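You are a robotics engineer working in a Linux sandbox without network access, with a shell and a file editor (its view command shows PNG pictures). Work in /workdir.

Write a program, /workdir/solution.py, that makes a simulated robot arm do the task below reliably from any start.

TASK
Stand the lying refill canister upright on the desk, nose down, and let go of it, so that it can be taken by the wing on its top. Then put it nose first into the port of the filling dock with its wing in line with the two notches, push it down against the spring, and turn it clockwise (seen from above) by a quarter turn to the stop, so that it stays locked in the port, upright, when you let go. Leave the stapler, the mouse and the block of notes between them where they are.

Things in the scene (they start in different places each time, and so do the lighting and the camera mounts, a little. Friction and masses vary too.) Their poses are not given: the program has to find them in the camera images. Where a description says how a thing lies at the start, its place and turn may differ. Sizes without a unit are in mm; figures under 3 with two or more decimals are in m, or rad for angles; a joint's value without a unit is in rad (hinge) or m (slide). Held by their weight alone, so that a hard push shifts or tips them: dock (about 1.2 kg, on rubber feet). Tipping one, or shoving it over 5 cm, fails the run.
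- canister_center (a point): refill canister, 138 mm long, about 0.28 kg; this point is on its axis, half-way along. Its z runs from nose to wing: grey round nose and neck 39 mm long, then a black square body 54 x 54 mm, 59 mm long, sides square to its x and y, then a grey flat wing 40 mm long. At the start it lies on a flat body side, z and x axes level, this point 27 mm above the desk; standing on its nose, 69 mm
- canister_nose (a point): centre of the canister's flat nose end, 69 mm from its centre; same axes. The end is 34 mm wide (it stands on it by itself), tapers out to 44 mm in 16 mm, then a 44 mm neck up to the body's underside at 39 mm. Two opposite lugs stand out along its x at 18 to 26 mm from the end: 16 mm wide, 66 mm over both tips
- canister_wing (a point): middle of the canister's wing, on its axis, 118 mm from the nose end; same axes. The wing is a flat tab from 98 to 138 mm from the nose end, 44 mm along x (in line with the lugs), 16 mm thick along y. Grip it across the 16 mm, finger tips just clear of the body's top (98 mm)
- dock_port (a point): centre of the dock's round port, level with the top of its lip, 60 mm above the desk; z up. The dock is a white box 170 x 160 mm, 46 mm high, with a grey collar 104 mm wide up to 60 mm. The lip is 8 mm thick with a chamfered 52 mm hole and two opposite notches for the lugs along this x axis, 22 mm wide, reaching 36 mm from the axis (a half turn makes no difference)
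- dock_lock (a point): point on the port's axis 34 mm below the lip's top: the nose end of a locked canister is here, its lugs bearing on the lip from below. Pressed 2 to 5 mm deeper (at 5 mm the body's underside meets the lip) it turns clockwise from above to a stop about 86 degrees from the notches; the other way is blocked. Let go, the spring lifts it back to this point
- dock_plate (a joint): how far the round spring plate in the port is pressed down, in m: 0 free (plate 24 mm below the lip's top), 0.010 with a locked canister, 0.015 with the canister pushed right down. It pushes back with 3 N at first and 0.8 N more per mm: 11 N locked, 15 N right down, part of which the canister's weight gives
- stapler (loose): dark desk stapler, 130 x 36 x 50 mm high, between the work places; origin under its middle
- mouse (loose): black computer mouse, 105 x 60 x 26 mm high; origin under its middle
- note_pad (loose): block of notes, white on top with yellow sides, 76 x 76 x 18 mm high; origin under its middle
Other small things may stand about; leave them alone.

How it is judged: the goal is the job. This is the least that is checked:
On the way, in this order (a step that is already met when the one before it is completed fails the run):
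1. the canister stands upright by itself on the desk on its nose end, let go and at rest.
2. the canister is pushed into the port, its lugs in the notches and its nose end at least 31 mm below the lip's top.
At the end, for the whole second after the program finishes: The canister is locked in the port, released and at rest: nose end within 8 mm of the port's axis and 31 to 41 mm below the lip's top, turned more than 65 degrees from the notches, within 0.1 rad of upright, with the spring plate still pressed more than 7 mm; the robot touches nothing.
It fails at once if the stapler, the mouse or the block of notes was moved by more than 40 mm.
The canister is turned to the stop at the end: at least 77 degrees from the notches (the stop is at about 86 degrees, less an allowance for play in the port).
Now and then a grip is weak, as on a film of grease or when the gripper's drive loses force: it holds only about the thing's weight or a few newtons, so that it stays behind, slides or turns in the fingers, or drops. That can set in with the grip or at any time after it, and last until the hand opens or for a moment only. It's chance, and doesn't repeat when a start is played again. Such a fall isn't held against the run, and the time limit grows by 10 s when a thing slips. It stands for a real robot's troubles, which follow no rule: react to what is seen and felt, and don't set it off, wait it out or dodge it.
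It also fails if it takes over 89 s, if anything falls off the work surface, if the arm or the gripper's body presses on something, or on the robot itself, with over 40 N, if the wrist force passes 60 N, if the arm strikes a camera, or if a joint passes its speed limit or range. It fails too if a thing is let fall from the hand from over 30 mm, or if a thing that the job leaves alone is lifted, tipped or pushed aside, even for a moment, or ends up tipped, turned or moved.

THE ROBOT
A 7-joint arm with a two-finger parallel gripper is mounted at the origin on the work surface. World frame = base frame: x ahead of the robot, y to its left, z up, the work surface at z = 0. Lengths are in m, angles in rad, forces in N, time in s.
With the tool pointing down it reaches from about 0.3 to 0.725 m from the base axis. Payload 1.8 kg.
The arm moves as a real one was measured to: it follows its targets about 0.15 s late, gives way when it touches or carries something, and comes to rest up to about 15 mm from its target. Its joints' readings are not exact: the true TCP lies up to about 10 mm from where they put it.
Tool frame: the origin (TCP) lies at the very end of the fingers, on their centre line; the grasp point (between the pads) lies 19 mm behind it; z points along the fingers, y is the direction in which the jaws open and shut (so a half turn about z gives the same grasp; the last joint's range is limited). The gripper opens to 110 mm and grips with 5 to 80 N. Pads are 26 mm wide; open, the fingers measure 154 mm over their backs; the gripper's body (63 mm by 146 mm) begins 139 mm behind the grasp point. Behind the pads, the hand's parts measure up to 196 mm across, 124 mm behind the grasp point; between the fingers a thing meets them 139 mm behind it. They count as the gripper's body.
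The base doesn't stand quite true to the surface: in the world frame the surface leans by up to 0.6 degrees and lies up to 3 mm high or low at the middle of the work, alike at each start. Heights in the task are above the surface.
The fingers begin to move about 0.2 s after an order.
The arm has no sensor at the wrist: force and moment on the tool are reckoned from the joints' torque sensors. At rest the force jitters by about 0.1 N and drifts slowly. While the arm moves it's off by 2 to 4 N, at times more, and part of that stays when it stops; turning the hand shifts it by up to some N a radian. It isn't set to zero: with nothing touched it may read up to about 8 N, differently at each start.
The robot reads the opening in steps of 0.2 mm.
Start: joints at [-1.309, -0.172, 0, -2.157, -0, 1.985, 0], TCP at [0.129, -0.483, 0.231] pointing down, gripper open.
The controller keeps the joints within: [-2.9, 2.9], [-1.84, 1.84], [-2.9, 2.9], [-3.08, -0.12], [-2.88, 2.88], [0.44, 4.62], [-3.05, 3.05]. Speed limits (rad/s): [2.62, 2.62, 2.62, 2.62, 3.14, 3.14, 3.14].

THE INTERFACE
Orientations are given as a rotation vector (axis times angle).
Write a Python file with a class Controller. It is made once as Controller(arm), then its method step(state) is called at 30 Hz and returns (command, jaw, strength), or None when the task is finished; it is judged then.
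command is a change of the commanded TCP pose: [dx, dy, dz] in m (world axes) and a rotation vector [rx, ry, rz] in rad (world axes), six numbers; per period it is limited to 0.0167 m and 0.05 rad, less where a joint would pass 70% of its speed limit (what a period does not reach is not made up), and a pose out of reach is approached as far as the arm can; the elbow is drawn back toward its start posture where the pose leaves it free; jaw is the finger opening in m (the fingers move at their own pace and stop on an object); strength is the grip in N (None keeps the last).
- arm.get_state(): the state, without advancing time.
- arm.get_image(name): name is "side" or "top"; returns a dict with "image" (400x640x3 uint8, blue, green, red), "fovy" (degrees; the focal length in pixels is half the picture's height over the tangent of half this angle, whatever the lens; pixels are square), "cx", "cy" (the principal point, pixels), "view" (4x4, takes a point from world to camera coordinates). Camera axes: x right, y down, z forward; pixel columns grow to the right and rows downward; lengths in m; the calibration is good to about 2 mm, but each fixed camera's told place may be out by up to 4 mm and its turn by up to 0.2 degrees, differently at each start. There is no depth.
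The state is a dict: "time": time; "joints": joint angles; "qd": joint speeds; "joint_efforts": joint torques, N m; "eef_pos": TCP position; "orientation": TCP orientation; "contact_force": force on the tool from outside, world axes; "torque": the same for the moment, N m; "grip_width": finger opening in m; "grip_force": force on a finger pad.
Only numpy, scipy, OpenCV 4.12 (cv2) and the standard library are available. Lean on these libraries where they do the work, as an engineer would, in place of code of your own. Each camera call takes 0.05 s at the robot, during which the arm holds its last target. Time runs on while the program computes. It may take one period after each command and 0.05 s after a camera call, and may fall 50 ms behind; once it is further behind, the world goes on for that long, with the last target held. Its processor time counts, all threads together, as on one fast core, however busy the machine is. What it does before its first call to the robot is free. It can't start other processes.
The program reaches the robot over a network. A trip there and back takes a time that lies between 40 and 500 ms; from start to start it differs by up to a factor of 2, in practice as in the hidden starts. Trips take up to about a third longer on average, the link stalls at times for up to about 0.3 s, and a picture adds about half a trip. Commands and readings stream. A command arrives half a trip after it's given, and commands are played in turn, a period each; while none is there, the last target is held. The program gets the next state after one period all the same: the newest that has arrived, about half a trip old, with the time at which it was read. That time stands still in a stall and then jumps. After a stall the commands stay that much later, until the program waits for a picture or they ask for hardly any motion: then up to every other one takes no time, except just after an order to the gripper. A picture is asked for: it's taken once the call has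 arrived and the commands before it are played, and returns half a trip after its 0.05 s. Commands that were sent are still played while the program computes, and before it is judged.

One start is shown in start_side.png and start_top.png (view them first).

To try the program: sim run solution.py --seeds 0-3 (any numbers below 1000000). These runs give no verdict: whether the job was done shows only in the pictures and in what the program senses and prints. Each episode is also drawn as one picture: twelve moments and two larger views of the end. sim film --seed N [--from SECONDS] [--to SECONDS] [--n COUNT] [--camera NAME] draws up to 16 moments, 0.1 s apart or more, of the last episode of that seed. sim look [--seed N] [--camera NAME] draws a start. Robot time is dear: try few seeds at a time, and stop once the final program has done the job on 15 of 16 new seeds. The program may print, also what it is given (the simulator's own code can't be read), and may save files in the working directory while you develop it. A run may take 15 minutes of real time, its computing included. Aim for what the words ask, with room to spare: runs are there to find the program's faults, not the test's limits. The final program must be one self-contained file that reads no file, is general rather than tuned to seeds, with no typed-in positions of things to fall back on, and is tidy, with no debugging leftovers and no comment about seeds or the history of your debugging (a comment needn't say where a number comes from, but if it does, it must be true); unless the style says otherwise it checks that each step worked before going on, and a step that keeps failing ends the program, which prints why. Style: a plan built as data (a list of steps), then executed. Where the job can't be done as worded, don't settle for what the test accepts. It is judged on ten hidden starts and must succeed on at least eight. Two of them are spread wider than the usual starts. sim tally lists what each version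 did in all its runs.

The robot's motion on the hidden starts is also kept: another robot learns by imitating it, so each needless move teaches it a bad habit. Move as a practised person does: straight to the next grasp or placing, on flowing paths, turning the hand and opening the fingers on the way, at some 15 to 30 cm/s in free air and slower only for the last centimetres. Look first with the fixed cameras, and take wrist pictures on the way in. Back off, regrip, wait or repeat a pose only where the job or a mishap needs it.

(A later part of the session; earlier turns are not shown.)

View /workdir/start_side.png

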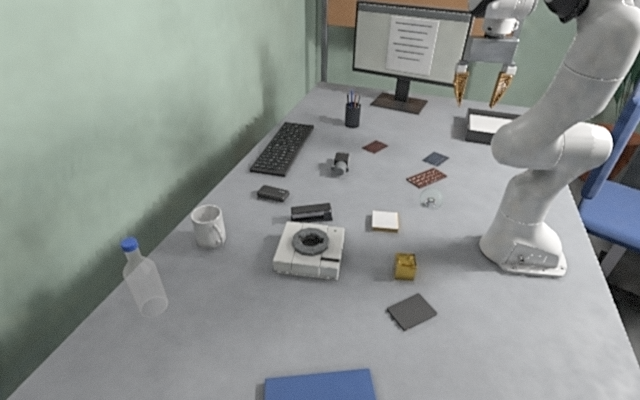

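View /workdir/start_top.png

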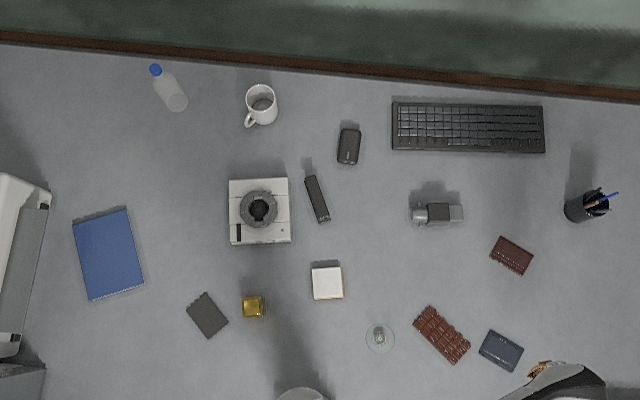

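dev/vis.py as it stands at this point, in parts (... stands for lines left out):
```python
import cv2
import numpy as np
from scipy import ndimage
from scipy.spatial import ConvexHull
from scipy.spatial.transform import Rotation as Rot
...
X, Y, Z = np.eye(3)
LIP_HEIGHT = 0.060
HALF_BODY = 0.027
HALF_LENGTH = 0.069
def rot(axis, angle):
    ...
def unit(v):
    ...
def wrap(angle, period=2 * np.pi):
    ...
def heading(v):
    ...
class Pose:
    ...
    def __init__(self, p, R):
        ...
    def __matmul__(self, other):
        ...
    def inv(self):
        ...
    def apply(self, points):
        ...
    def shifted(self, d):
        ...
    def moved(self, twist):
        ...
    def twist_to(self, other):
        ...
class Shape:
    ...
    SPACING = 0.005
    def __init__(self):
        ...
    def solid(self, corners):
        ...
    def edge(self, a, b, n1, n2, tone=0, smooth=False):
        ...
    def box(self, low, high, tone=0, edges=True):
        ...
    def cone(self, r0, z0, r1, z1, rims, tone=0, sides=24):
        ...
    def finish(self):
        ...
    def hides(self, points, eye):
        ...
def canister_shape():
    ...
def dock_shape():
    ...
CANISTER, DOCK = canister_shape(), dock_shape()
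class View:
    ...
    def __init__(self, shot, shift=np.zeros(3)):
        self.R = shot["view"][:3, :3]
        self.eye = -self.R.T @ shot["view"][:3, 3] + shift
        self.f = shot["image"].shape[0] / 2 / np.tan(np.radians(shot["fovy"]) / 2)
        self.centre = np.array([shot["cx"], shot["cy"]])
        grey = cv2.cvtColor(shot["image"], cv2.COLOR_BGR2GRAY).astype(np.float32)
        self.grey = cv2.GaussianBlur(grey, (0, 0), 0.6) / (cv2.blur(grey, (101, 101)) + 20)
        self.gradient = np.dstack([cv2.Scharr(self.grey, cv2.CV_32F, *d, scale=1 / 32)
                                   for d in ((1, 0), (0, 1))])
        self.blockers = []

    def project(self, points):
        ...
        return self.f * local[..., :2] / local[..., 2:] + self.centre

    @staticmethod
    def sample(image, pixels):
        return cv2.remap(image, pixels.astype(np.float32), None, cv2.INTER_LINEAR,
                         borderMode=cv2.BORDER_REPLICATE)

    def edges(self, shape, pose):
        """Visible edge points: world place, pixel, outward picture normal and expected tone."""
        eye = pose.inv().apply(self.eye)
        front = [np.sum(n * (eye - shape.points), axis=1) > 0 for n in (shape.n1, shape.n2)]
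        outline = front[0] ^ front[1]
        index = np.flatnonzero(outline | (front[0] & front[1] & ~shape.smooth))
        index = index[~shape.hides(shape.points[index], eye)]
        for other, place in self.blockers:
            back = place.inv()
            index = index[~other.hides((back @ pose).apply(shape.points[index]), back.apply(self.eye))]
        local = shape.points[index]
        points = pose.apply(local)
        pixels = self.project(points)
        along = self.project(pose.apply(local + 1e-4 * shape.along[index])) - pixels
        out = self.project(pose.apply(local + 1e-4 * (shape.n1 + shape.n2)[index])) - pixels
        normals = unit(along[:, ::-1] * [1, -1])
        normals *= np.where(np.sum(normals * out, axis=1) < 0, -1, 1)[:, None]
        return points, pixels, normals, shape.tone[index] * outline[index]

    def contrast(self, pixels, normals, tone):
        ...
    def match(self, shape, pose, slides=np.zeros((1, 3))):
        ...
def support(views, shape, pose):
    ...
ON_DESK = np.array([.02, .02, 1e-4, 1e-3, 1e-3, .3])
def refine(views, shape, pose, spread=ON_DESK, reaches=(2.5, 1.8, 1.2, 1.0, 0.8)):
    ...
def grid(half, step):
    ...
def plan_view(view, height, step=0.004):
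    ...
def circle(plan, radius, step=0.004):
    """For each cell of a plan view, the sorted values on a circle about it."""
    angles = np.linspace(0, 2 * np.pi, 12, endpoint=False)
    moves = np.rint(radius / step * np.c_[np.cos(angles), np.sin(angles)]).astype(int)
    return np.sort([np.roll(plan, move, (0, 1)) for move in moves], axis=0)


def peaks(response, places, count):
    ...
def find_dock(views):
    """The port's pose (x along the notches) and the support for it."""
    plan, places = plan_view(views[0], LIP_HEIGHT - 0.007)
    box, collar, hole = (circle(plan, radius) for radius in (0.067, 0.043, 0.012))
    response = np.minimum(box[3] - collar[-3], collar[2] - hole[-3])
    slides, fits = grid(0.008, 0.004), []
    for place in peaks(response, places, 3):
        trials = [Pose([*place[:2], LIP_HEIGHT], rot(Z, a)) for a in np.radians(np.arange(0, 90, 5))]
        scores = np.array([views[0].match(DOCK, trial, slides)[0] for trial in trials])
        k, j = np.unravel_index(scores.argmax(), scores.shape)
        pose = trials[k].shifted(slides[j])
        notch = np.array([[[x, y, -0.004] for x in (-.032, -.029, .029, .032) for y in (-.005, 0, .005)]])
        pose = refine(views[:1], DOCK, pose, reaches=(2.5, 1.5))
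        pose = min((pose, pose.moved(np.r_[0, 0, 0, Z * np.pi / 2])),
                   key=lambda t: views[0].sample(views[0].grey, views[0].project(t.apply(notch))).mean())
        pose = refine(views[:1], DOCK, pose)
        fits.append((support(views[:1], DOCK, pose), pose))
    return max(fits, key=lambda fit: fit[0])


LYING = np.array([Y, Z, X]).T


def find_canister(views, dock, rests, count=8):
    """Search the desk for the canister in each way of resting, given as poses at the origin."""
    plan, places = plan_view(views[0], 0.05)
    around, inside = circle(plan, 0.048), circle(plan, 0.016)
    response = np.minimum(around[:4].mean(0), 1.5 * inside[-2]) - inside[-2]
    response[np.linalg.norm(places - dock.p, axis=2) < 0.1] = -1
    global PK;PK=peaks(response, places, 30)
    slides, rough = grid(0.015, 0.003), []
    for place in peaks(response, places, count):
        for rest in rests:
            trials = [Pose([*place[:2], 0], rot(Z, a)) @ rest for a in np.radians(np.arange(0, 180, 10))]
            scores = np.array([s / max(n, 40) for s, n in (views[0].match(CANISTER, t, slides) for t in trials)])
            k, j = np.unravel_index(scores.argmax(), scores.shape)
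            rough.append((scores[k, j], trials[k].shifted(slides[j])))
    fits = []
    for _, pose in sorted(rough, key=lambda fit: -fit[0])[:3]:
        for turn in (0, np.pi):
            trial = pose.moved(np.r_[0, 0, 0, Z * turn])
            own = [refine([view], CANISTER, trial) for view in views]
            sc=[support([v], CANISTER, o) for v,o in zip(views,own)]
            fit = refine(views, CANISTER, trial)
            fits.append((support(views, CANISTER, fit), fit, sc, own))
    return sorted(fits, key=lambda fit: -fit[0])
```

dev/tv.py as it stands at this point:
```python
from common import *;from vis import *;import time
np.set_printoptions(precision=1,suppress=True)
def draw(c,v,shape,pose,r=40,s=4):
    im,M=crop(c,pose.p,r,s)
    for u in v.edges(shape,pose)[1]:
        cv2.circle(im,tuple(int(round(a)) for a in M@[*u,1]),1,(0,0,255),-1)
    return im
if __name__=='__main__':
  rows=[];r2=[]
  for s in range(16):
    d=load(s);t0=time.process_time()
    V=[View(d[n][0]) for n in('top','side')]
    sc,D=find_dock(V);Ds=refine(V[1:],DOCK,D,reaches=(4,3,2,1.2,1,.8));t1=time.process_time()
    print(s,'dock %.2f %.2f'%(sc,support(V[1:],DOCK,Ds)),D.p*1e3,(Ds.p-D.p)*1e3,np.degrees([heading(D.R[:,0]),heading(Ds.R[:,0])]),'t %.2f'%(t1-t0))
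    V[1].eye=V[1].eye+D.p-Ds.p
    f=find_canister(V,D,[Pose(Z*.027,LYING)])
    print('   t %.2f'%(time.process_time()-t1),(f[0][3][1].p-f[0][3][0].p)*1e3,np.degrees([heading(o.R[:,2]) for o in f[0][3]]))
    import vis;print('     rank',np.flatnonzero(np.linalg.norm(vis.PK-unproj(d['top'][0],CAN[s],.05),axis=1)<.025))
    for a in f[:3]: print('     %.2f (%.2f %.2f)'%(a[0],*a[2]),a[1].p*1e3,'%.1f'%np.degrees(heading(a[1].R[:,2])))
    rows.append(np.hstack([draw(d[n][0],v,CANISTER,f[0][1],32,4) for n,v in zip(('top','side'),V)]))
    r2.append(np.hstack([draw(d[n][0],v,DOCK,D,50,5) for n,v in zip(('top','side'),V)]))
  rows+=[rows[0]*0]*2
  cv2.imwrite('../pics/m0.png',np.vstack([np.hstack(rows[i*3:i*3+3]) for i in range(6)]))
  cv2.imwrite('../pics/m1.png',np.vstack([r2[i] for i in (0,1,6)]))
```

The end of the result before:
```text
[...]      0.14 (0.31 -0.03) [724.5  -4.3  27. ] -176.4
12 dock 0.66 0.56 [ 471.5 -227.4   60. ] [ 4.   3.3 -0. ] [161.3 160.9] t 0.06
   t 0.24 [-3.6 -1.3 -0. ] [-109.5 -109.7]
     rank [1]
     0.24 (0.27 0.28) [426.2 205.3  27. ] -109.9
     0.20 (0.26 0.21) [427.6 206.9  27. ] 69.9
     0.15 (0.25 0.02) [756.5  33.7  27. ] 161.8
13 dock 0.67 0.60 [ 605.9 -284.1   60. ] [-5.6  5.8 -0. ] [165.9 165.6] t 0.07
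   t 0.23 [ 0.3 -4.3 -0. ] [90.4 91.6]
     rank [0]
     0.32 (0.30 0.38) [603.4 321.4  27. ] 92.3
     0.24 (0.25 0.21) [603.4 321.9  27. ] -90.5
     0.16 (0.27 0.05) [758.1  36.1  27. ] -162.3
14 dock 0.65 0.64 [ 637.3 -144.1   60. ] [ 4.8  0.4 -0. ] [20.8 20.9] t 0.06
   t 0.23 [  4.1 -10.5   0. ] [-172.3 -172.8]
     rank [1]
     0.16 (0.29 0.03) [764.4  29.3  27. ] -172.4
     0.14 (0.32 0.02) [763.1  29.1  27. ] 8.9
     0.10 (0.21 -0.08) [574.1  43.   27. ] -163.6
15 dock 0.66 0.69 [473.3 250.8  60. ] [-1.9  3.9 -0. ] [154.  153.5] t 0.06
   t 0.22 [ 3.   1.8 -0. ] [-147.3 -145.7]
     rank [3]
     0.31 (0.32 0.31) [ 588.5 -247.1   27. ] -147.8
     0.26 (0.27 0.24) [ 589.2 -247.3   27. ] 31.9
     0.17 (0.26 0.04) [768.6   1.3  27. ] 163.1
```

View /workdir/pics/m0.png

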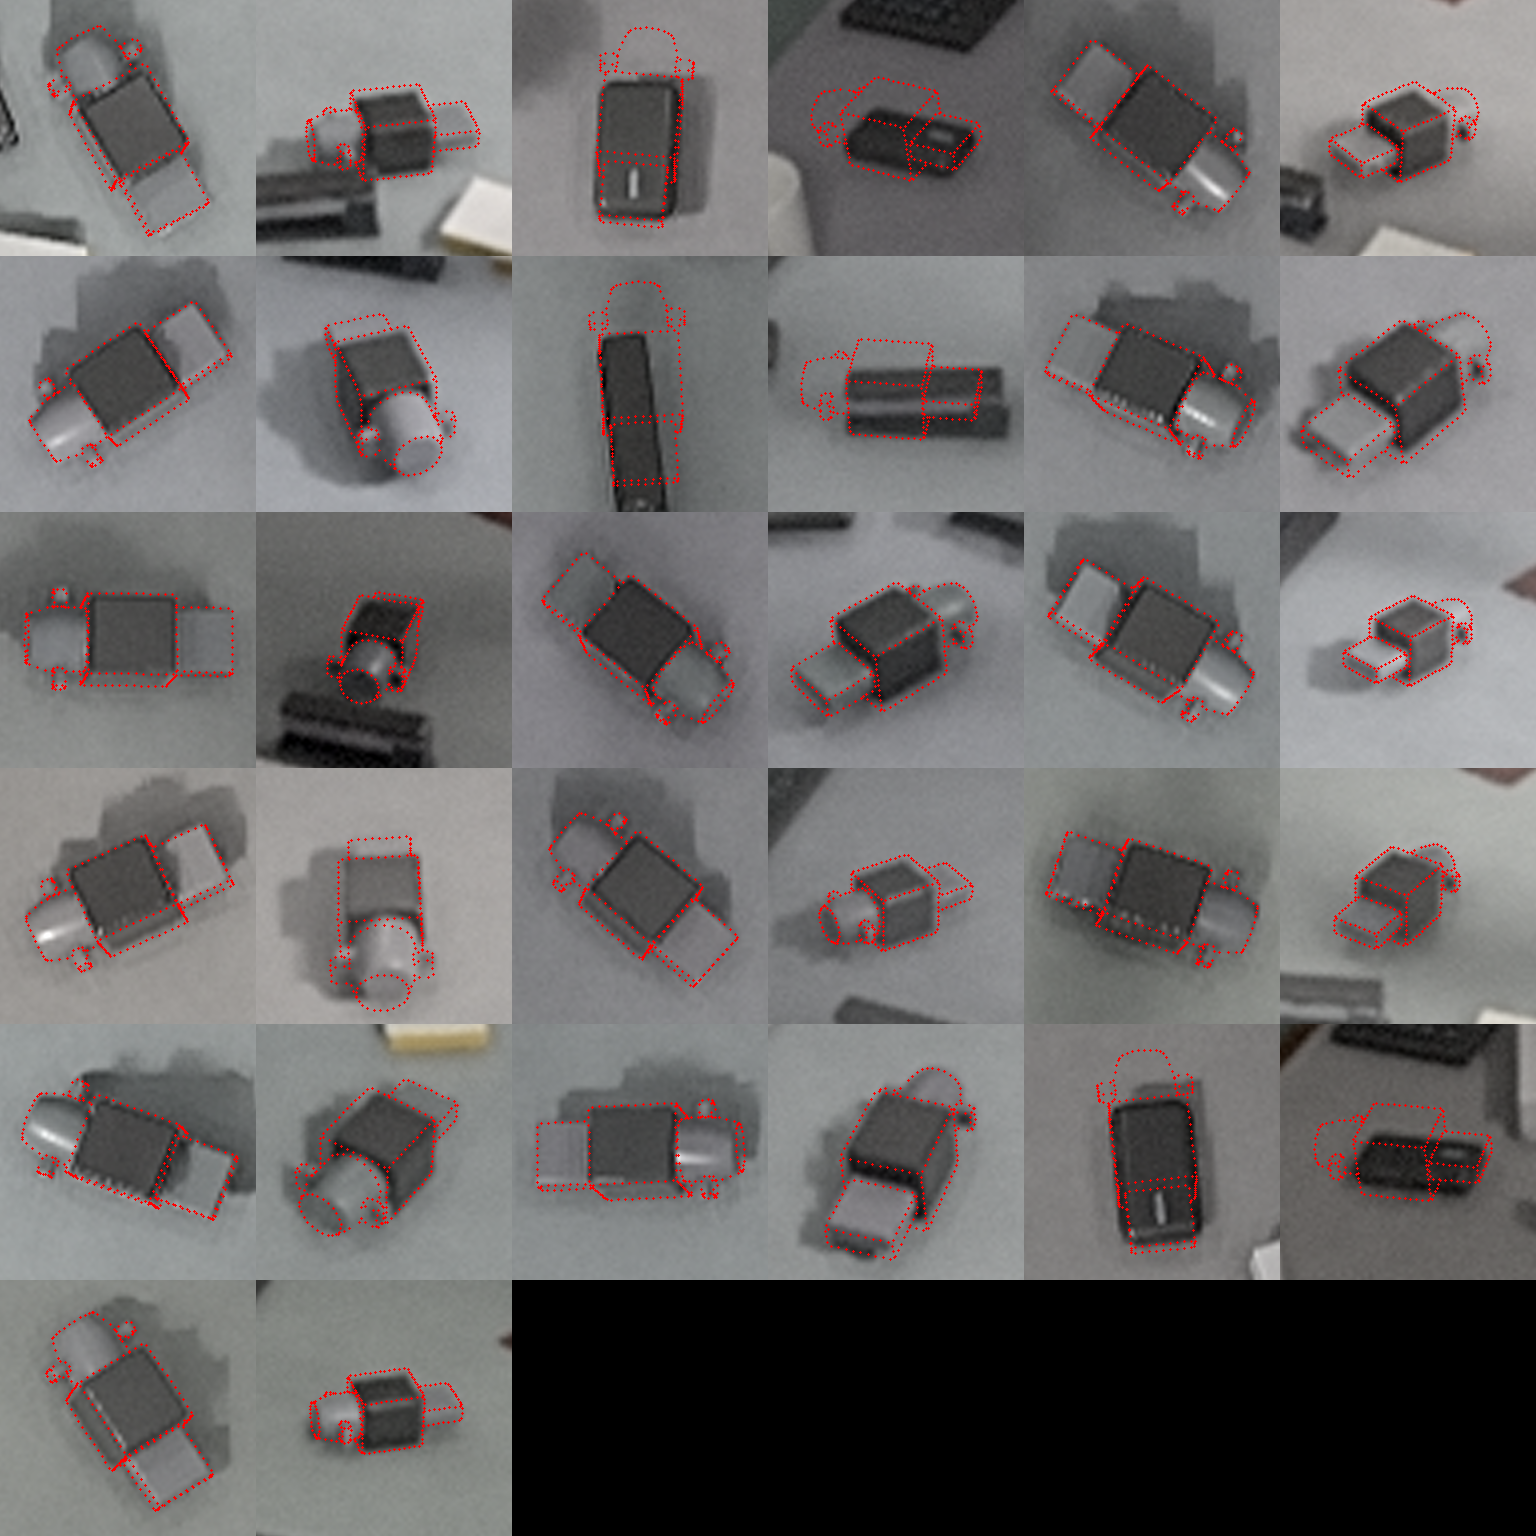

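```bash
cd /workdir/dev; python3 - <<'E'
t=open('vis.py').read()
t=t.replace('''    """For each cell of a plan view, the sorted values on a circle about it."""
    angles = np.linspace(0, 2 * np.pi, 12, endpoint=False)''','''    """For each cell of a plan view, sixteen values on a circle about it."""
    angles = np.linspace(0, 2 * np.pi, 16, endpoint=False)''')
t=t.replace("return np.sort([np.roll(plan, move, (0, 1)) for move in moves], axis=0)","return np.array([np.roll(plan, move, (0, 1)) for move in moves])")
t=t.replace("(circle(plan, radius) for radius","(np.sort(circle(plan, radius), axis=0) for radius").replace("box[3] - collar[-3], collar[2] - hole[-3]","box[4] - collar[-4], collar[3] - hole[-4]")
i=t.index('def find_canister')
t=t[:i]+'''def canister_skin():
    """Points well inside the canister's faces: place, normal, and 1 on grey, 0 on black."""
    rows = []
    for angle in np.arange(4) * np.pi / 2:
        R = rot(Z, angle)
        rows += [np.r_[R @ [u, .027, z], R @ Y, 0] for u in (-.018, 0, .018) for z in (-.021, -.007, .007, .02)]
    for side in (-1, 1):
        rows += [np.r_[u, side * .008, z, side * Y, 1] for u in (-.014, 0, .014) for z in (.042, .052, .062)]
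    for angle in np.arange(12) * np.pi / 6:
        n = rot(Z, angle) @ X
        rows += [np.r_[r * n + z * Z, n, 1] for r, z in ((.022, -.04), (.022, -.05), (.02, -.06))]
    return np.array(rows)


SKIN = canister_skin()


def likeness(view, pose, slides=np.zeros((1, 3))):
    """How much a view looks like the canister at each slide of the pose: edges, and grey against black."""
    total, count = view.match(CANISTER, pose, slides)
    points = SKIN[:, :3]
    eye = pose.inv().apply(view.eye)
    index = np.flatnonzero(np.sum(SKIN[:, 3:6] * unit(eye - points), axis=1) > 0.45)
    index = index[view.clear(CANISTER, pose, points[index])]
    grey = SKIN[index, 6] - SKIN[index, 6].sum() / max(len(index), 1)
    tones = np.zeros(len(slides))
    if np.any(grey):
        offsets = view.project(pose.p + slides) - view.project(pose.p)
        seen = view.sample(view.grey, view.project(pose.apply(points[index]))[:, None] + offsets)
        seen = seen - seen.mean(0)
        tones = grey @ seen / np.linalg.norm(grey) / np.sqrt(np.sum(seen ** 2, axis=0) + len(grey) * 0.03 ** 2)
    return total / max(count, 60) + TW * tones
TW=0.3

def find_canister(views, dock, rests, count=6):
    """Search the desk for the canister in each way of resting, given as poses at the origin."""
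    plan, places = plan_view(views[0], 0.045)
    around, inside = circle(plan, 0.05), np.sort(circle(plan, 0.018), axis=0)[-3]
    ends = np.minimum(around[:8], around[8:]).max(0)
    response = np.minimum(ends, 1.6 * inside) - inside + 0.3 * (np.median(around, axis=0) - inside)
    response[np.linalg.norm(places - dock.p, axis=2) < 0.1] = -1
    global PK;PK=peaks(response, places, 30)
    slides, rough = grid(0.021, 0.003), []
    for place in peaks(response, places, count):
        for rest in rests:
            trials = [Pose([*place[:2], 0], rot(Z, a)) @ rest for a in np.radians(np.arange(0, 180, 10))]
            scores = np.array([likeness(views[0], trial, slides) for trial in trials])
            k, j = np.unravel_index(scores.argmax(), scores.shape)
            rough.append((scores[k, j], trials[k].shifted(slides[j])))
    fits = []
    for r, pose in sorted(rough, key=lambda fit: -fit[0])[:3]:
        for turn in (0, np.pi):
            trial = pose.moved(np.r_[0, 0, 0, Z * turn])
            own=[]
            for view in views:
                slides=grid(.012,.002)
                own.append(refine([view], CANISTER, trial.shifted(slides[likeness(view,trial,slides).argmax()]),reaches=(1.5,1.2,1,.8)))
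            sc=[likeness(v, o)[0] for v,o in zip(views,own)]
            fits.append((np.mean(sc), own[0], sc, own,r))
    return sorted(fits, key=lambda fit: -fit[0])
'''
t=t.replace('''        index = index[~shape.hides(shape.points[index], eye)]
        for other, place in self.blockers:
            back = place.inv()
            index = index[~other.hides((back @ pose).apply(shape.points[index]), back.apply(self.eye))]
''','''        index = index[self.clear(shape, pose, shape.points[index])]
''').replace('''    def edges(self, shape, pose):''','''    def clear(self, shape, pose, points):
        """Which points of a shape are hidden neither by itself nor by a blocker."""
        hidden = shape.hides(points, pose.inv().apply(self.eye))
        for other, place in self.blockers:
            back = place.inv()
            hidden |= other.hides((back @ pose).apply(points), back.apply(self.eye))
        return ~hidden

    def edges(self, shape, pose):''')
open('vis.py','w').write(t)
t=open('tv.py').read()
t=t.replace("CANISTER,f[0][1],32,4) for n,v in zip(('top','side'),V)","CANISTER,o,32,4) for n,v,o in zip(('top','side'),V,f[0][3])").replace("'%.1f'%np.degrees(heading(a[1].R[:,2]))","'%.1f'%np.degrees(heading(a[1].R[:,2])),'r %.2f'%a[4]")
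open('tv.py','w').write(t)
E
OMP_NUM_THREADS=1 python3 tv.py
```

View /workdir/pics/m0.png

```text
0 dock 0.66 0.67 [514.4 288.3  60. ] [-7.   3.4 -0. ] [152.3 152. ] t 0.07
   t 0.25 [-0.3 17.3 -0. ] [168.  165.4]
     rank [10]
     0.36 (0.51 0.20) [747.  -19.7  27. ] 168.0 r 0.47
     0.30 (0.49 0.11) [746.  -19.3  27. ] -12.0 r 0.47
     0.29 (0.39 0.19) [ 225.5 -474.    27. ] 150.4 r 0.41
1 dock 0.65 0.49 [ 604.7 -298.1   60. ] [ 1.9  0.3 -0. ] [25.7 25.2] t 0.06
   t 0.23 [ 8.5 10.5  0. ] [84.8 74.5]
     rank [15]
     0.32 (0.44 0.21) [744.8  35.7  27. ] 84.8 r 0.41
     0.30 (0.47 0.12) [776.1  32.   27. ] 173.8 r 0.44
     0.28 (0.43 0.12) [774.2  32.1  27. ] -5.8 r 0.44
2 dock 0.66 0.66 [635.5 281.9  60. ] [ 0.5  5.2 -0. ] [156.2 156.2] t 0.06
   t 0.24 [-6.6 11.2  0. ] [151.9 159.1]
     rank [14]
     0.28 (0.39 0.17) [ 239.8 -451.1   27. ] 151.9 r 0.40
     0.25 (0.42 0.09) [ 228.2 -475.    27. ] 152.7 r 0.41
     0.25 (0.38 0.13) [ 282.4 -268.8   27. ] 140.4 r 0.40
3 dock 0.60 0.54 [ 565.3 -284.9   60. ] [-1.4  4.2  0. ] [4.8 5.1] t 0.06
   t 0.25 [-7.   0.5  0. ] [151.5 155.4]
     rank [12]
     0.32 (0.38 0.27) [ 235.7 -453.7   27. ] 151.5 r 0.39
     0.30 (0.34 0.26) [ 236.5 -454.2   27. ] -28.9 r 0.39
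     0.25 (0.39 0.11) [ 213.4 -471.7   27. ] 68.2 r 0.37
4 dock 0.66 0.65 [597.3 327.5  60. ] [ 1.8  6.4 -0. ] [155.5 155.7] t 0.06
   t 0.25 [-0.7  6.1  0. ] [152.3 157.8]
     rank []
     0.29 (0.39 0.20) [ 229.9 -450.4   27. ] 152.3 r 0.40
     0.28 (0.36 0.19) [ 230.7 -450.7   27. ] -27.9 r 0.40
     0.24 (0.38 0.11) [ 213.3 -476.8   27. ] -38.6 r 0.37
5 dock 0.66 0.56 [ 539.3 -295.9   60. ] [ 1.8  6.8 -0. ] [166.8 167.4] t 0.06
   t 0.27 [ 6.5 25.2  0. ] [-29.2 -22.7]
     rank []
     0.25 (0.37 0.14) [ 221.4 -473.5   27. ] -29.2 r 0.37
     0.24 (0.44 0.04) [757.3   9.8  27. ] 87.5 r 0.51
     0.24 (0.36 0.11) [ 220.8 -473.5   27. ] 151.5 r 0.37
6 dock 0.63 0.67 [532.3 140.2  60. ] [ 2.5  5.1 -0. ] [173.1 172.1] t 0.06
   t 0.25 [-10.    5.8   0. ] [153.9 155. ]
     rank [14]
     0.28 (0.39 0.17) [ 223.1 -479.5   27. ] 153.9 r 0.40
     0.28 (0.39 0.17) [ 223.8 -479.9   27. ] -27.5 r 0.40
     0.25 (0.41 0.08) [ 480.  -458.1   27. ] 152.1 r 0.42
7 dock 0.66 0.59 [ 495.4 -264.1   60. ] [ 3.3  7.4 -0. ] [163.9 163.5] t 0.06
   t 0.26 [ 9.1 10.3 -0. ] [76.5 84.4]
     rank [13]
     0.32 (0.40 0.24) [561.7  -4.6  27. ] 76.5 r 0.45
     0.27 (0.38 0.15) [562.9  -6.1  27. ] -103.8 r 0.45
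     0.26 (0.38 0.14) [ 222.5 -477.5   27. ] 150.1 r 0.38
8 dock 0.67 0.65 [544.5 295.9  60. ] [-2.2 -0.2 -0. ] [16.8 16.6] t 0.07
   t 0.27 [-0.3 14.5 -0. ] [162.  159.6]
     rank [12]
     0.35 (0.48 0.21) [728.7 -24.5  27. ] 162.0 r 0.49
     0.28 (0.38 0.18) [ 234.4 -453.    27. ] 152.1 r 0.39
     0.28 (0.38 0.18) [ 275.6 -267.3   27. ] 141.4 r 0.41
9 dock 0.60 0.59 [ 643.4 -174.7   60. ] [-4.8 17.9 -0. ] [15.8 16.5] t 0.06
   t 0.26 [-1.6  6.5  0. ] [161.7 156. ]
     rank [13]
     0.35 (0.51 0.19) [732.1  10.1  27. ] 161.7 r 0.50
     0.30 (0.43 0.17) [224.6 276.6  27. ] -47.5 r 0.39
     0.29 (0.38 0.20) [ 238.7 -448.5   27. ] 151.8 r 0.39
10 dock 0.63 0.64 [661.5 206.6  60. ] [-1.8  9.2 -0. ] [159.9 159.7] t 0.07
   t 0.27 [-7.2  1.1 -0. ] [141.2 136.4]
     rank [11]
     0.26 (0.37 0.16) [ 275.2 -267.7   27. ] 141.2 r 0.42
     0.24 (0.42 0.07) [ 477.9 -455.5   27. ] 150.5 r 0.42
     0.24 (0.37 0.11) [ 275.4 -267.5   27. ] -39.3 r 0.42
11 dock 0.67 0.61 [516.  223.6  60. ] [ 9.   1.4 -0. ] [153.  152.7] t 0.06
   t 0.26 [-5.7 15.6  0. ] [92.5 95.8]
     rank [15]
     0.27 (0.55 -0.00) [726.7  -4.4  27. ] 92.5 r 0.51
     0.27 (0.53 0.02) [690.4  -6.2  27. ] 92.5 r 0.50
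     0.20 (0.43 -0.02) [589.6 -11.8  27. ] 91.9 r 0.45
12 dock 0.66 0.56 [ 471.5 -227.4   60. ] [ 4.   3.3 -0. ] [161.3 160.9] t 0.07
   t 0.24 [ 16.6 -19.5   0. ] [139.9 141.1]
     rank [11]
     0.31 (0.38 0.24) [ 218.1 -333.6   27. ] 139.9 r 0.39
     0.29 (0.36 0.22) [ 275.2 -263.4   27. ] 139.9 r 0.39
     0.28 (0.44 0.12) [757.1  33.2  27. ] 79.5 r 0.45
13 dock 0.67 0.60 [ 605.9 -284.1   60. ] [-5.6  5.8 -0. ] [165.9 165.6] t 0.06
   t 0.24 [ 1.4 24.3 -0. ] [144.3 158.4]
     rank [14]
     0.28 (0.38 0.18) [ 221.6 -473.6   27. ] 144.3 r 0.40
     0.27 (0.36 0.18) [ 216.5 -471.2   27. ] 154.3 r 0.41
     0.26 (0.35 0.17) [ 226.7 -475.9   27. ] -29.2 r 0.40
14 dock 0.65 0.64 [ 637.3 -144.1   60. ] [ 4.8  0.4 -0. ] [20.8 20.9] t 0.06
   t 0.28 [  1.5 -11.3  -0. ] [-171.9 -171.7]
     rank [9]
     0.31 (0.48 0.14) [764.3  29.2  27. ] -171.9 r 0.48
     0.30 (0.48 0.13) [762.7  28.8  27. ] 8.6 r 0.48
     0.27 (0.52 0.02) [732.1  25.4  27. ] 97.6 r 0.50
15 dock 0.66 0.69 [473.3 250.8  60. ] [-1.9  3.9 -0. ] [154.  153.5] t 0.07
   t 0.29 [ 8.4 12.1 -0. ] [79.9 79.4]
     rank [12]
     0.26 (0.46 0.06) [769.2   1.5  27. ] 79.9 r 0.47
     0.23 (0.49 -0.03) [612.8  -0.5  27. ] 88.7 r 0.49
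     0.21 (0.43 -0.00) [768.9   0.5  27. ] -99.6 r 0.47
```

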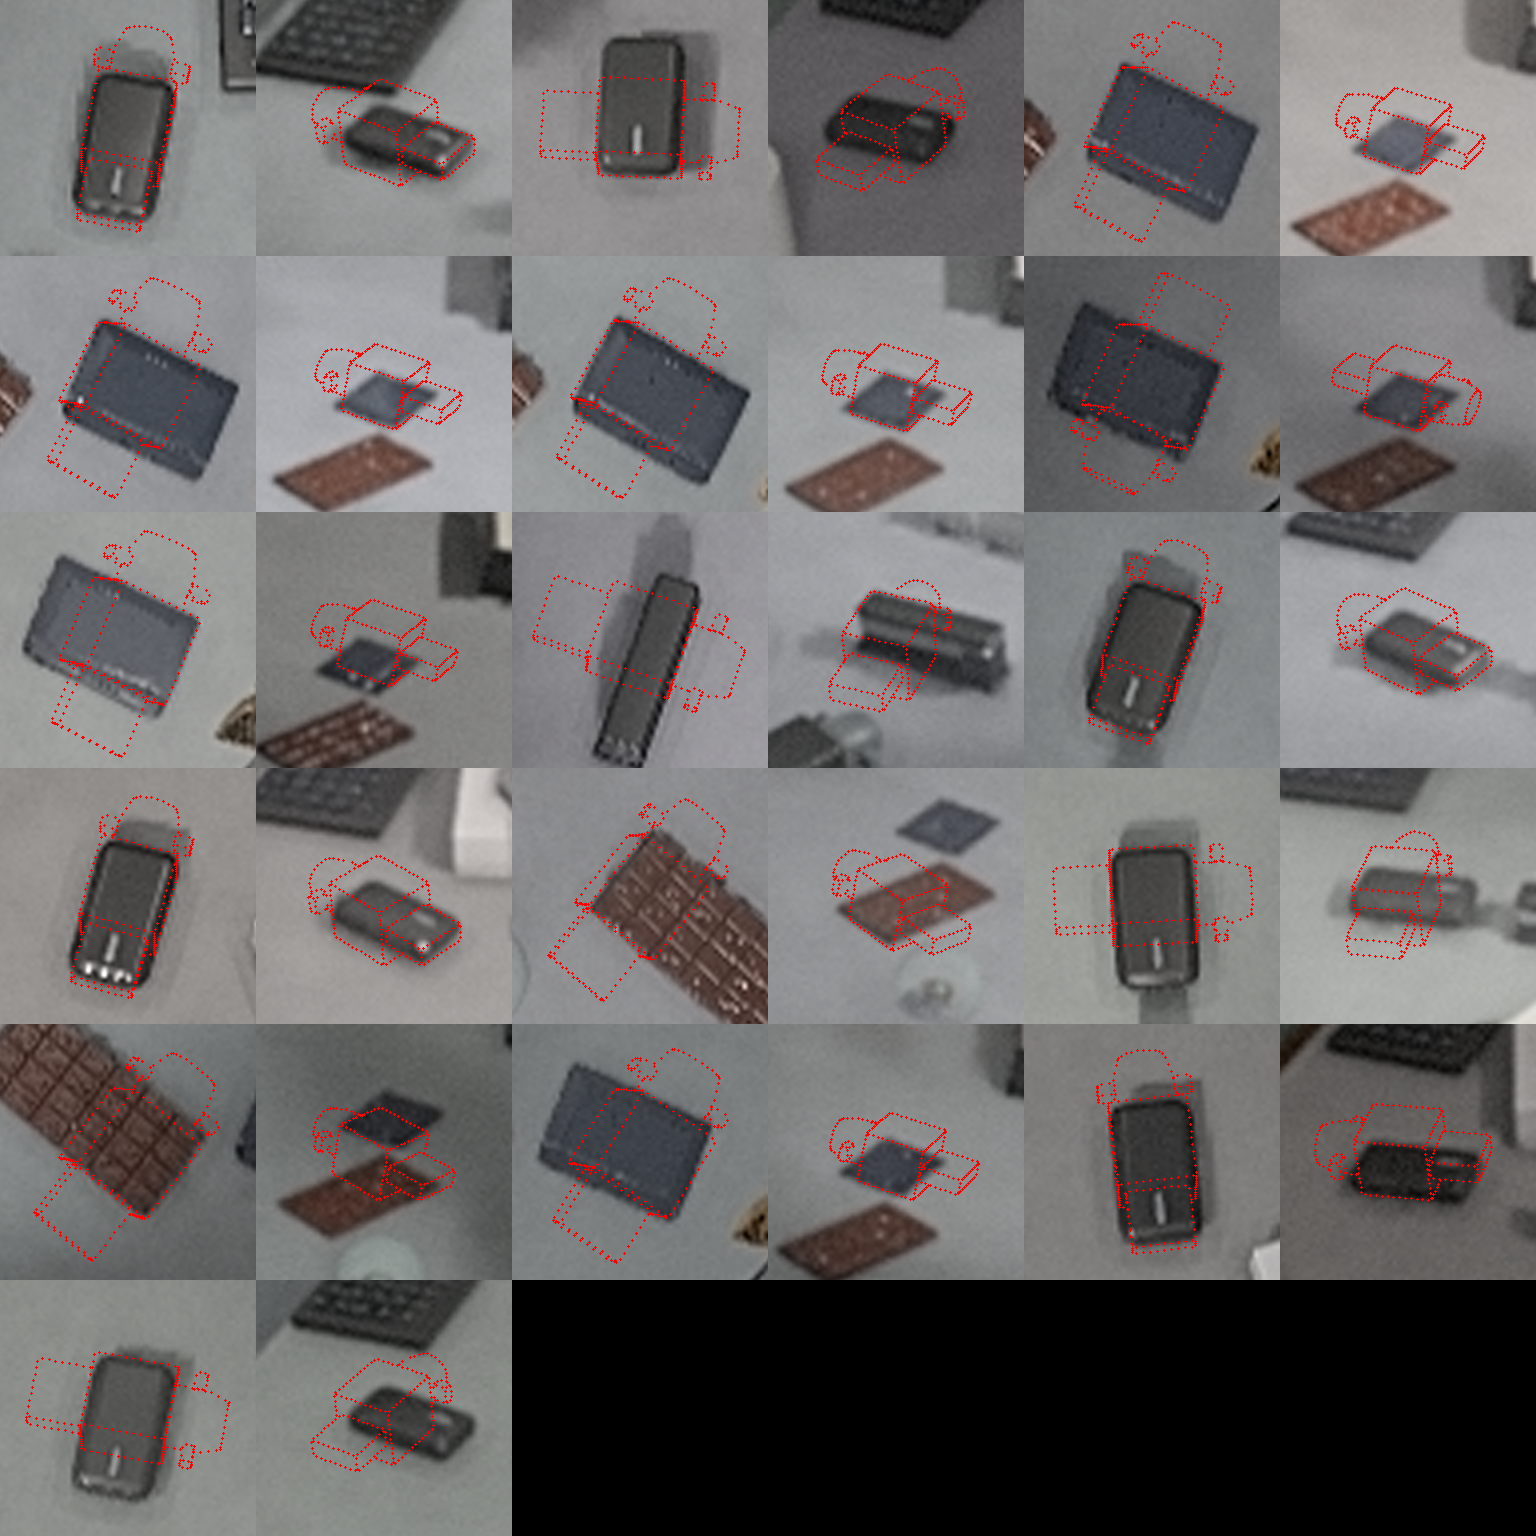

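```bash
cd /workdir/dev; python3 - <<'E'
t=open('vis.py').read()
i=t.index('def find_canister')
t=t[:i]+'''def settle(view, pose, half=0.012, spread=ON_DESK):
    """The best fit of the canister to one view near a pose, and its likeness."""
    slides = grid(half, 0.002)
    pose = pose.shifted(slides[likeness(view, pose, slides).argmax()])
    pose = refine([view], CANISTER, pose, spread, reaches=(1.5, 1.2, 1.0, 0.8))
    return likeness(view, pose)[0], pose


def find_canister(views, dock, rests, count=6):
    """Search the desk for the canister in each way of resting, given as poses at the origin."""
    rough = []
    for rest in rests:
        for middle in grid(0.84, 0.12):
            slides = grid(0.058, 0.004)
            places = middle + slides
            radius = np.linalg.norm(places, axis=1)
            keep = (radius > 0.3) & (radius < 0.78) & (places[:, 0] > 0.25) & (np.abs(places[:, 1]) < 0.55)
            if not keep.any():
                continue
            keep &= np.linalg.norm(places - dock.p * [1, 1, 0], axis=1) > 0.09
            for view in views:
                keep &= view.sample(view.dark, view.project(places + rest.p + 0.02 * Z)[None])[0] < 0.85
            if keep.sum() < 4:
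                continue
            slides = slides[keep]
            trials = [Pose(middle, rot(Z, a)) @ rest for a in np.radians(np.arange(0, 180, 10))]
            scores = np.array([likeness(views[0], trial, slides) for trial in trials])
            k, j = np.unravel_index(scores.argmax(), scores.shape)
            rough.append((scores[k, j], trials[k].shifted(slides[j])))
    fits = []
    global PK;PK=np.array([p.p for r,p in sorted(rough, key=lambda fit: -fit[0])])
    for r, pose in sorted(rough, key=lambda fit: -fit[0])[:count]:
        for turn in (0, np.pi):
            trial = pose.moved(np.r_[0, 0, 0, Z * turn])
            a,o0=settle(views[0],trial,.004)
            b,o1=settle(views[1],o0,.012)
            fits.append(((a+b)/2, o0, (a,b), (o0,o1),r))
    return sorted(fits, key=lambda fit: -fit[0])
'''
t=t.replace("        self.blockers = []",'''        desk = cv2.medianBlur(grey.astype(np.uint8), 71)
        self.dark = cv2.erode(cv2.GaussianBlur(grey, (0, 0), 2) / (desk + np.float32(1)), np.ones((3, 3)))
        self.blockers = []''')
open('vis.py','w').write(t)
t=open('tv.py').read()
t=t.replace("CAN[s],.05),axis=1)<.025))","CAN[s],.05),axis=1)<.04),len(vis.PK))").replace("f[:3]","f[:4]")
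open('tv.py','w').write(t)
E
OMP_NUM_THREADS=1 python3 tv.py
```

View /workdir/pics/m0.png

```text
0 dock 0.66 0.67 [514.4 288.3  60. ] [-7.   3.4 -0. ] [152.3 152. ] t 0.08
   t 0.63 [ 3.2 10.4 -0. ] [-149.2 -149.6]
     rank [1] 23
     0.51 (0.47 0.54) [497.1 -97.7  27. ] -149.2 r 0.44
     0.48 (0.44 0.51) [501.9 -95.2  27. ] 30.1 r 0.44
     0.39 (0.41 0.38) [277.  177.8  27. ] 9.8 r 0.35
     0.33 (0.32 0.34) [275.9 177.5  27. ] -170.0 r 0.35
1 dock 0.65 0.49 [ 604.7 -298.1   60. ] [ 1.9  0.3 -0. ] [25.7 25.2] t 0.08
   t 0.46 [-0.7 -6.1 -0. ] [161. 160.]
     rank [1] 12
     0.51 (0.48 0.55) [470.2 367.6  27. ] 161.0 r 0.44
     0.45 (0.40 0.50) [470.3 367.2  27. ] -20.8 r 0.44
     0.29 (0.31 0.27) [245.8 312.2  27. ] 145.6 r 0.31
     0.29 (0.28 0.29) [267. 172.  27.] 0.8 r 0.35
2 dock 0.66 0.66 [635.5 281.9  60. ] [ 0.5  5.2 -0. ] [156.2 156.2] t 0.08
   t 0.60 [ 0.3  7.8 -0. ] [52.7 54. ]
     rank [0] 22
     0.55 (0.55 0.55) [ 464.3 -147.4   27. ] 52.7 r 0.48
     0.49 (0.50 0.47) [ 464.2 -148.    27. ] -127.3 r 0.48
     0.32 (0.33 0.31) [537.9 -15.6  27. ] 78.7 r 0.38
     0.32 (0.36 0.28) [283.8 175.4  27. ] 85.3 r 0.38
3 dock 0.60 0.54 [ 565.3 -284.9   60. ] [-1.4  4.2  0. ] [4.8 5.1] t 0.07
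   t 0.55 [ 1.3  4.5 -0. ] [-51.1 -54.7]
     rank [0 2] 21
     0.52 (0.52 0.52) [487.9 182.1  27. ] -51.1 r 0.42
     0.52 (0.52 0.52) [488.2 182.5  27. ] -50.6 r 0.54
     0.46 (0.52 0.39) [488.3 183.   27. ] 128.2 r 0.42
     0.46 (0.52 0.39) [488.4 183.   27. ] 127.6 r 0.54
4 dock 0.66 0.65 [597.3 327.5  60. ] [ 1.8  6.4 -0. ] [155.5 155.7] t 0.07
   t 0.63 [ 5.   7.7 -0. ] [-108.7 -106.2]
     rank [ 2 13] 26
     0.55 (0.47 0.63) [ 444.1 -197.2   27. ] -108.7 r 0.42
     0.43 (0.42 0.44) [ 444.2 -196.5   27. ] 71.3 r 0.42
     0.33 (0.41 0.26) [ 487.9 -156.2   27. ] 166.5 r 0.40
     0.29 (0.39 0.20) [ 489.7 -157.6   27. ] -10.4 r 0.40
5 dock 0.66 0.56 [ 539.3 -295.9   60. ] [ 1.8  6.8 -0. ] [166.8 167.4] t 0.07
   t 0.58 [-0.6 -4.7 -0. ] [61.3 62.6]
     rank [0] 22
     0.54 (0.50 0.57) [598.1 274.6  27. ] 61.3 r 0.51
     0.46 (0.46 0.46) [595.1 277.8  27. ] -117.5 r 0.51
     0.28 (0.35 0.20) [248.5 304.1  27. ] 132.9 r 0.33
     0.27 (0.38 0.16) [ 272.6 -264.5   27. ] 140.4 r 0.39
6 dock 0.63 0.67 [532.3 140.2  60. ] [ 2.5  5.1 -0. ] [173.1 172.1] t 0.08
   t 0.69 [-2.6  2.  -0. ] [-92.3 -91.5]
     rank [ 0  2 15] 24
     0.56 (0.51 0.61) [ 539.4 -155.6   27. ] -92.3 r 0.44
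     0.56 (0.51 0.61) [ 539.4 -155.6   27. ] -92.3 r 0.48
     0.49 (0.51 0.47) [ 538.8 -155.    27. ] 87.4 r 0.44
     0.49 (0.51 0.47) [ 538.8 -155.    27. ] 87.4 r 0.48
7 dock 0.66 0.59 [ 495.4 -264.1   60. ] [ 3.3  7.4 -0. ] [163.9 163.5] t 0.08
   t 0.54 [-0.3 -1.7 -0. ] [56.7 56.8]
     rank [0 5] 19
     0.58 (0.57 0.59) [593.8 166.9  27. ] 56.7 r 0.55
     0.53 (0.57 0.49) [593.7 167.9  27. ] -121.2 r 0.55
     0.36 (0.36 0.35) [507.5   8.5  27. ] 77.0 r 0.40
     0.33 (0.34 0.32) [606.8 179.2  27. ] 149.9 r 0.35
8 dock 0.67 0.65 [544.5 295.9  60. ] [-2.2 -0.2 -0. ] [16.8 16.6] t 0.08
   t 0.57 [ 3.6 -0.7 -0. ] [59.4 60.7]
     rank [0 6] 24
     0.55 (0.55 0.56) [ 583.7 -293.8   27. ] 59.4 r 0.54
     0.48 (0.52 0.44) [ 583.4 -294.4   27. ] -121.4 r 0.54
     0.37 (0.41 0.32) [ 479.2 -456.5   27. ] 151.7 r 0.40
     0.36 (0.37 0.35) [515.2  16.5  27. ] 69.6 r 0.45
9 dock 0.60 0.59 [ 643.4 -174.7   60. ] [-4.8 17.9 -0. ] [15.8 16.5] t 0.07
   t 0.59 [-2.1 -7.3 -0. ] [-66.9 -67. ]
     rank [0] 22
     0.60 (0.58 0.61) [621.1 252.   27. ] -66.9 r 0.51
     0.48 (0.55 0.42) [620.7 252.6  27. ] 114.1 r 0.51
     0.35 (0.51 0.19) [732.   10.1  27. ] 161.9 r 0.50
     0.31 (0.38 0.23) [ 280.3 -266.4   27. ] 138.7 r 0.40
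10 dock 0.63 0.64 [661.5 206.6  60. ] [-1.8  9.2 -0. ] [159.9 159.7] t 0.08
   t 0.63 [ 0.6  9.5 -0. ] [-129.7 -131.3]
     rank [ 0 15] 25
     0.57 (0.56 0.58) [ 626.8 -154.3   27. ] -129.7 r 0.53
     0.50 (0.52 0.49) [ 627.6 -153.8   27. ] 50.6 r 0.53
     0.33 (0.37 0.30) [522.8  50.2  27. ] 80.1 r 0.40
     0.31 (0.36 0.26) [579.9  40.3  27. ] 79.4 r 0.43
11 dock 0.67 0.61 [516.  223.6  60. ] [ 9.   1.4 -0. ] [153.  152.7] t 0.08
   t 0.62 [-0.2  4.8 -0. ] [69.7 72.5]
     rank [1 7] 24
     0.51 (0.48 0.54) [ 518.7 -173.1   27. ] 69.7 r 0.48
     0.44 (0.45 0.43) [ 518.7 -172.9   27. ] -111.8 r 0.48
     0.29 (0.36 0.23) [538.1  -5.7  27. ] 109.9 r 0.37
     0.27 (0.55 -0.02) [726.7  -4.4  27. ] 92.5 r 0.51
12 dock 0.66 0.56 [ 471.5 -227.4   60. ] [ 4.   3.3 -0. ] [161.3 160.9] t 0.09
   t 0.56 [-4.1 -2.3 -0. ] [-110.2 -108.8]
     rank [1 7] 19
     0.54 (0.49 0.59) [427.7 207.   27. ] -110.2 r 0.45
     0.48 (0.47 0.48) [428.8 207.2  27. ] 70.0 r 0.45
     0.36 (0.39 0.32) [ 477.5 -451.6   27. ] 151.5 r 0.39
     0.34 (0.47 0.22) [278.7 167.1  27. ] 18.0 r 0.44
13 dock 0.67 0.60 [ 605.9 -284.1   60. ] [-5.6  5.8 -0. ] [165.9 165.6] t 0.07
   t 0.62 [ 0.1 -4.7 -0. ] [90.4 91.4]
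     rank [0] 21
     0.61 (0.55 0.67) [603.2 323.4  27. ] 90.4 r 0.55
     0.52 (0.53 0.51) [603.2 323.1  27. ] -89.5 r 0.55
     0.37 (0.37 0.38) [510.3  12.5  27. ] 68.6 r 0.39
     0.32 (0.37 0.27) [509.2  11.6  27. ] -111.0 r 0.39
14 dock 0.65 0.64 [ 637.3 -144.1   60. ] [ 4.8  0.4 -0. ] [20.8 20.9] t 0.08
   t 0.58 [-0.3  1.8 -0. ] [-53.3 -54.8]
     rank [1] 20
     0.50 (0.47 0.54) [487.  147.9  27. ] -53.3 r 0.46
     0.39 (0.43 0.35) [486.7 148.6  27. ] 127.3 r 0.46
     0.28 (0.52 0.03) [732.1  25.4  27. ] 97.6 r 0.48
     0.25 (0.42 0.08) [ 476.7 -452.3   27. ] 150.5 r 0.41
15 dock 0.66 0.69 [473.3 250.8  60. ] [-1.9  3.9 -0. ] [154.  153.5] t 0.08
   t 0.54 [-0.7  9.1 -0. ] [-147.6 -148.9]
     rank [0] 18
     0.58 (0.58 0.58) [ 587.3 -247.7   27. ] -147.6 r 0.48
     0.54 (0.54 0.54) [ 588.5 -247.1   27. ] 32.9 r 0.48
     0.32 (0.47 0.17) [737.2   7.2  27. ] 80.0 r 0.47
     0.27 (0.48 0.06) [736.9   6.   27. ] -100.6 r 0.47
```

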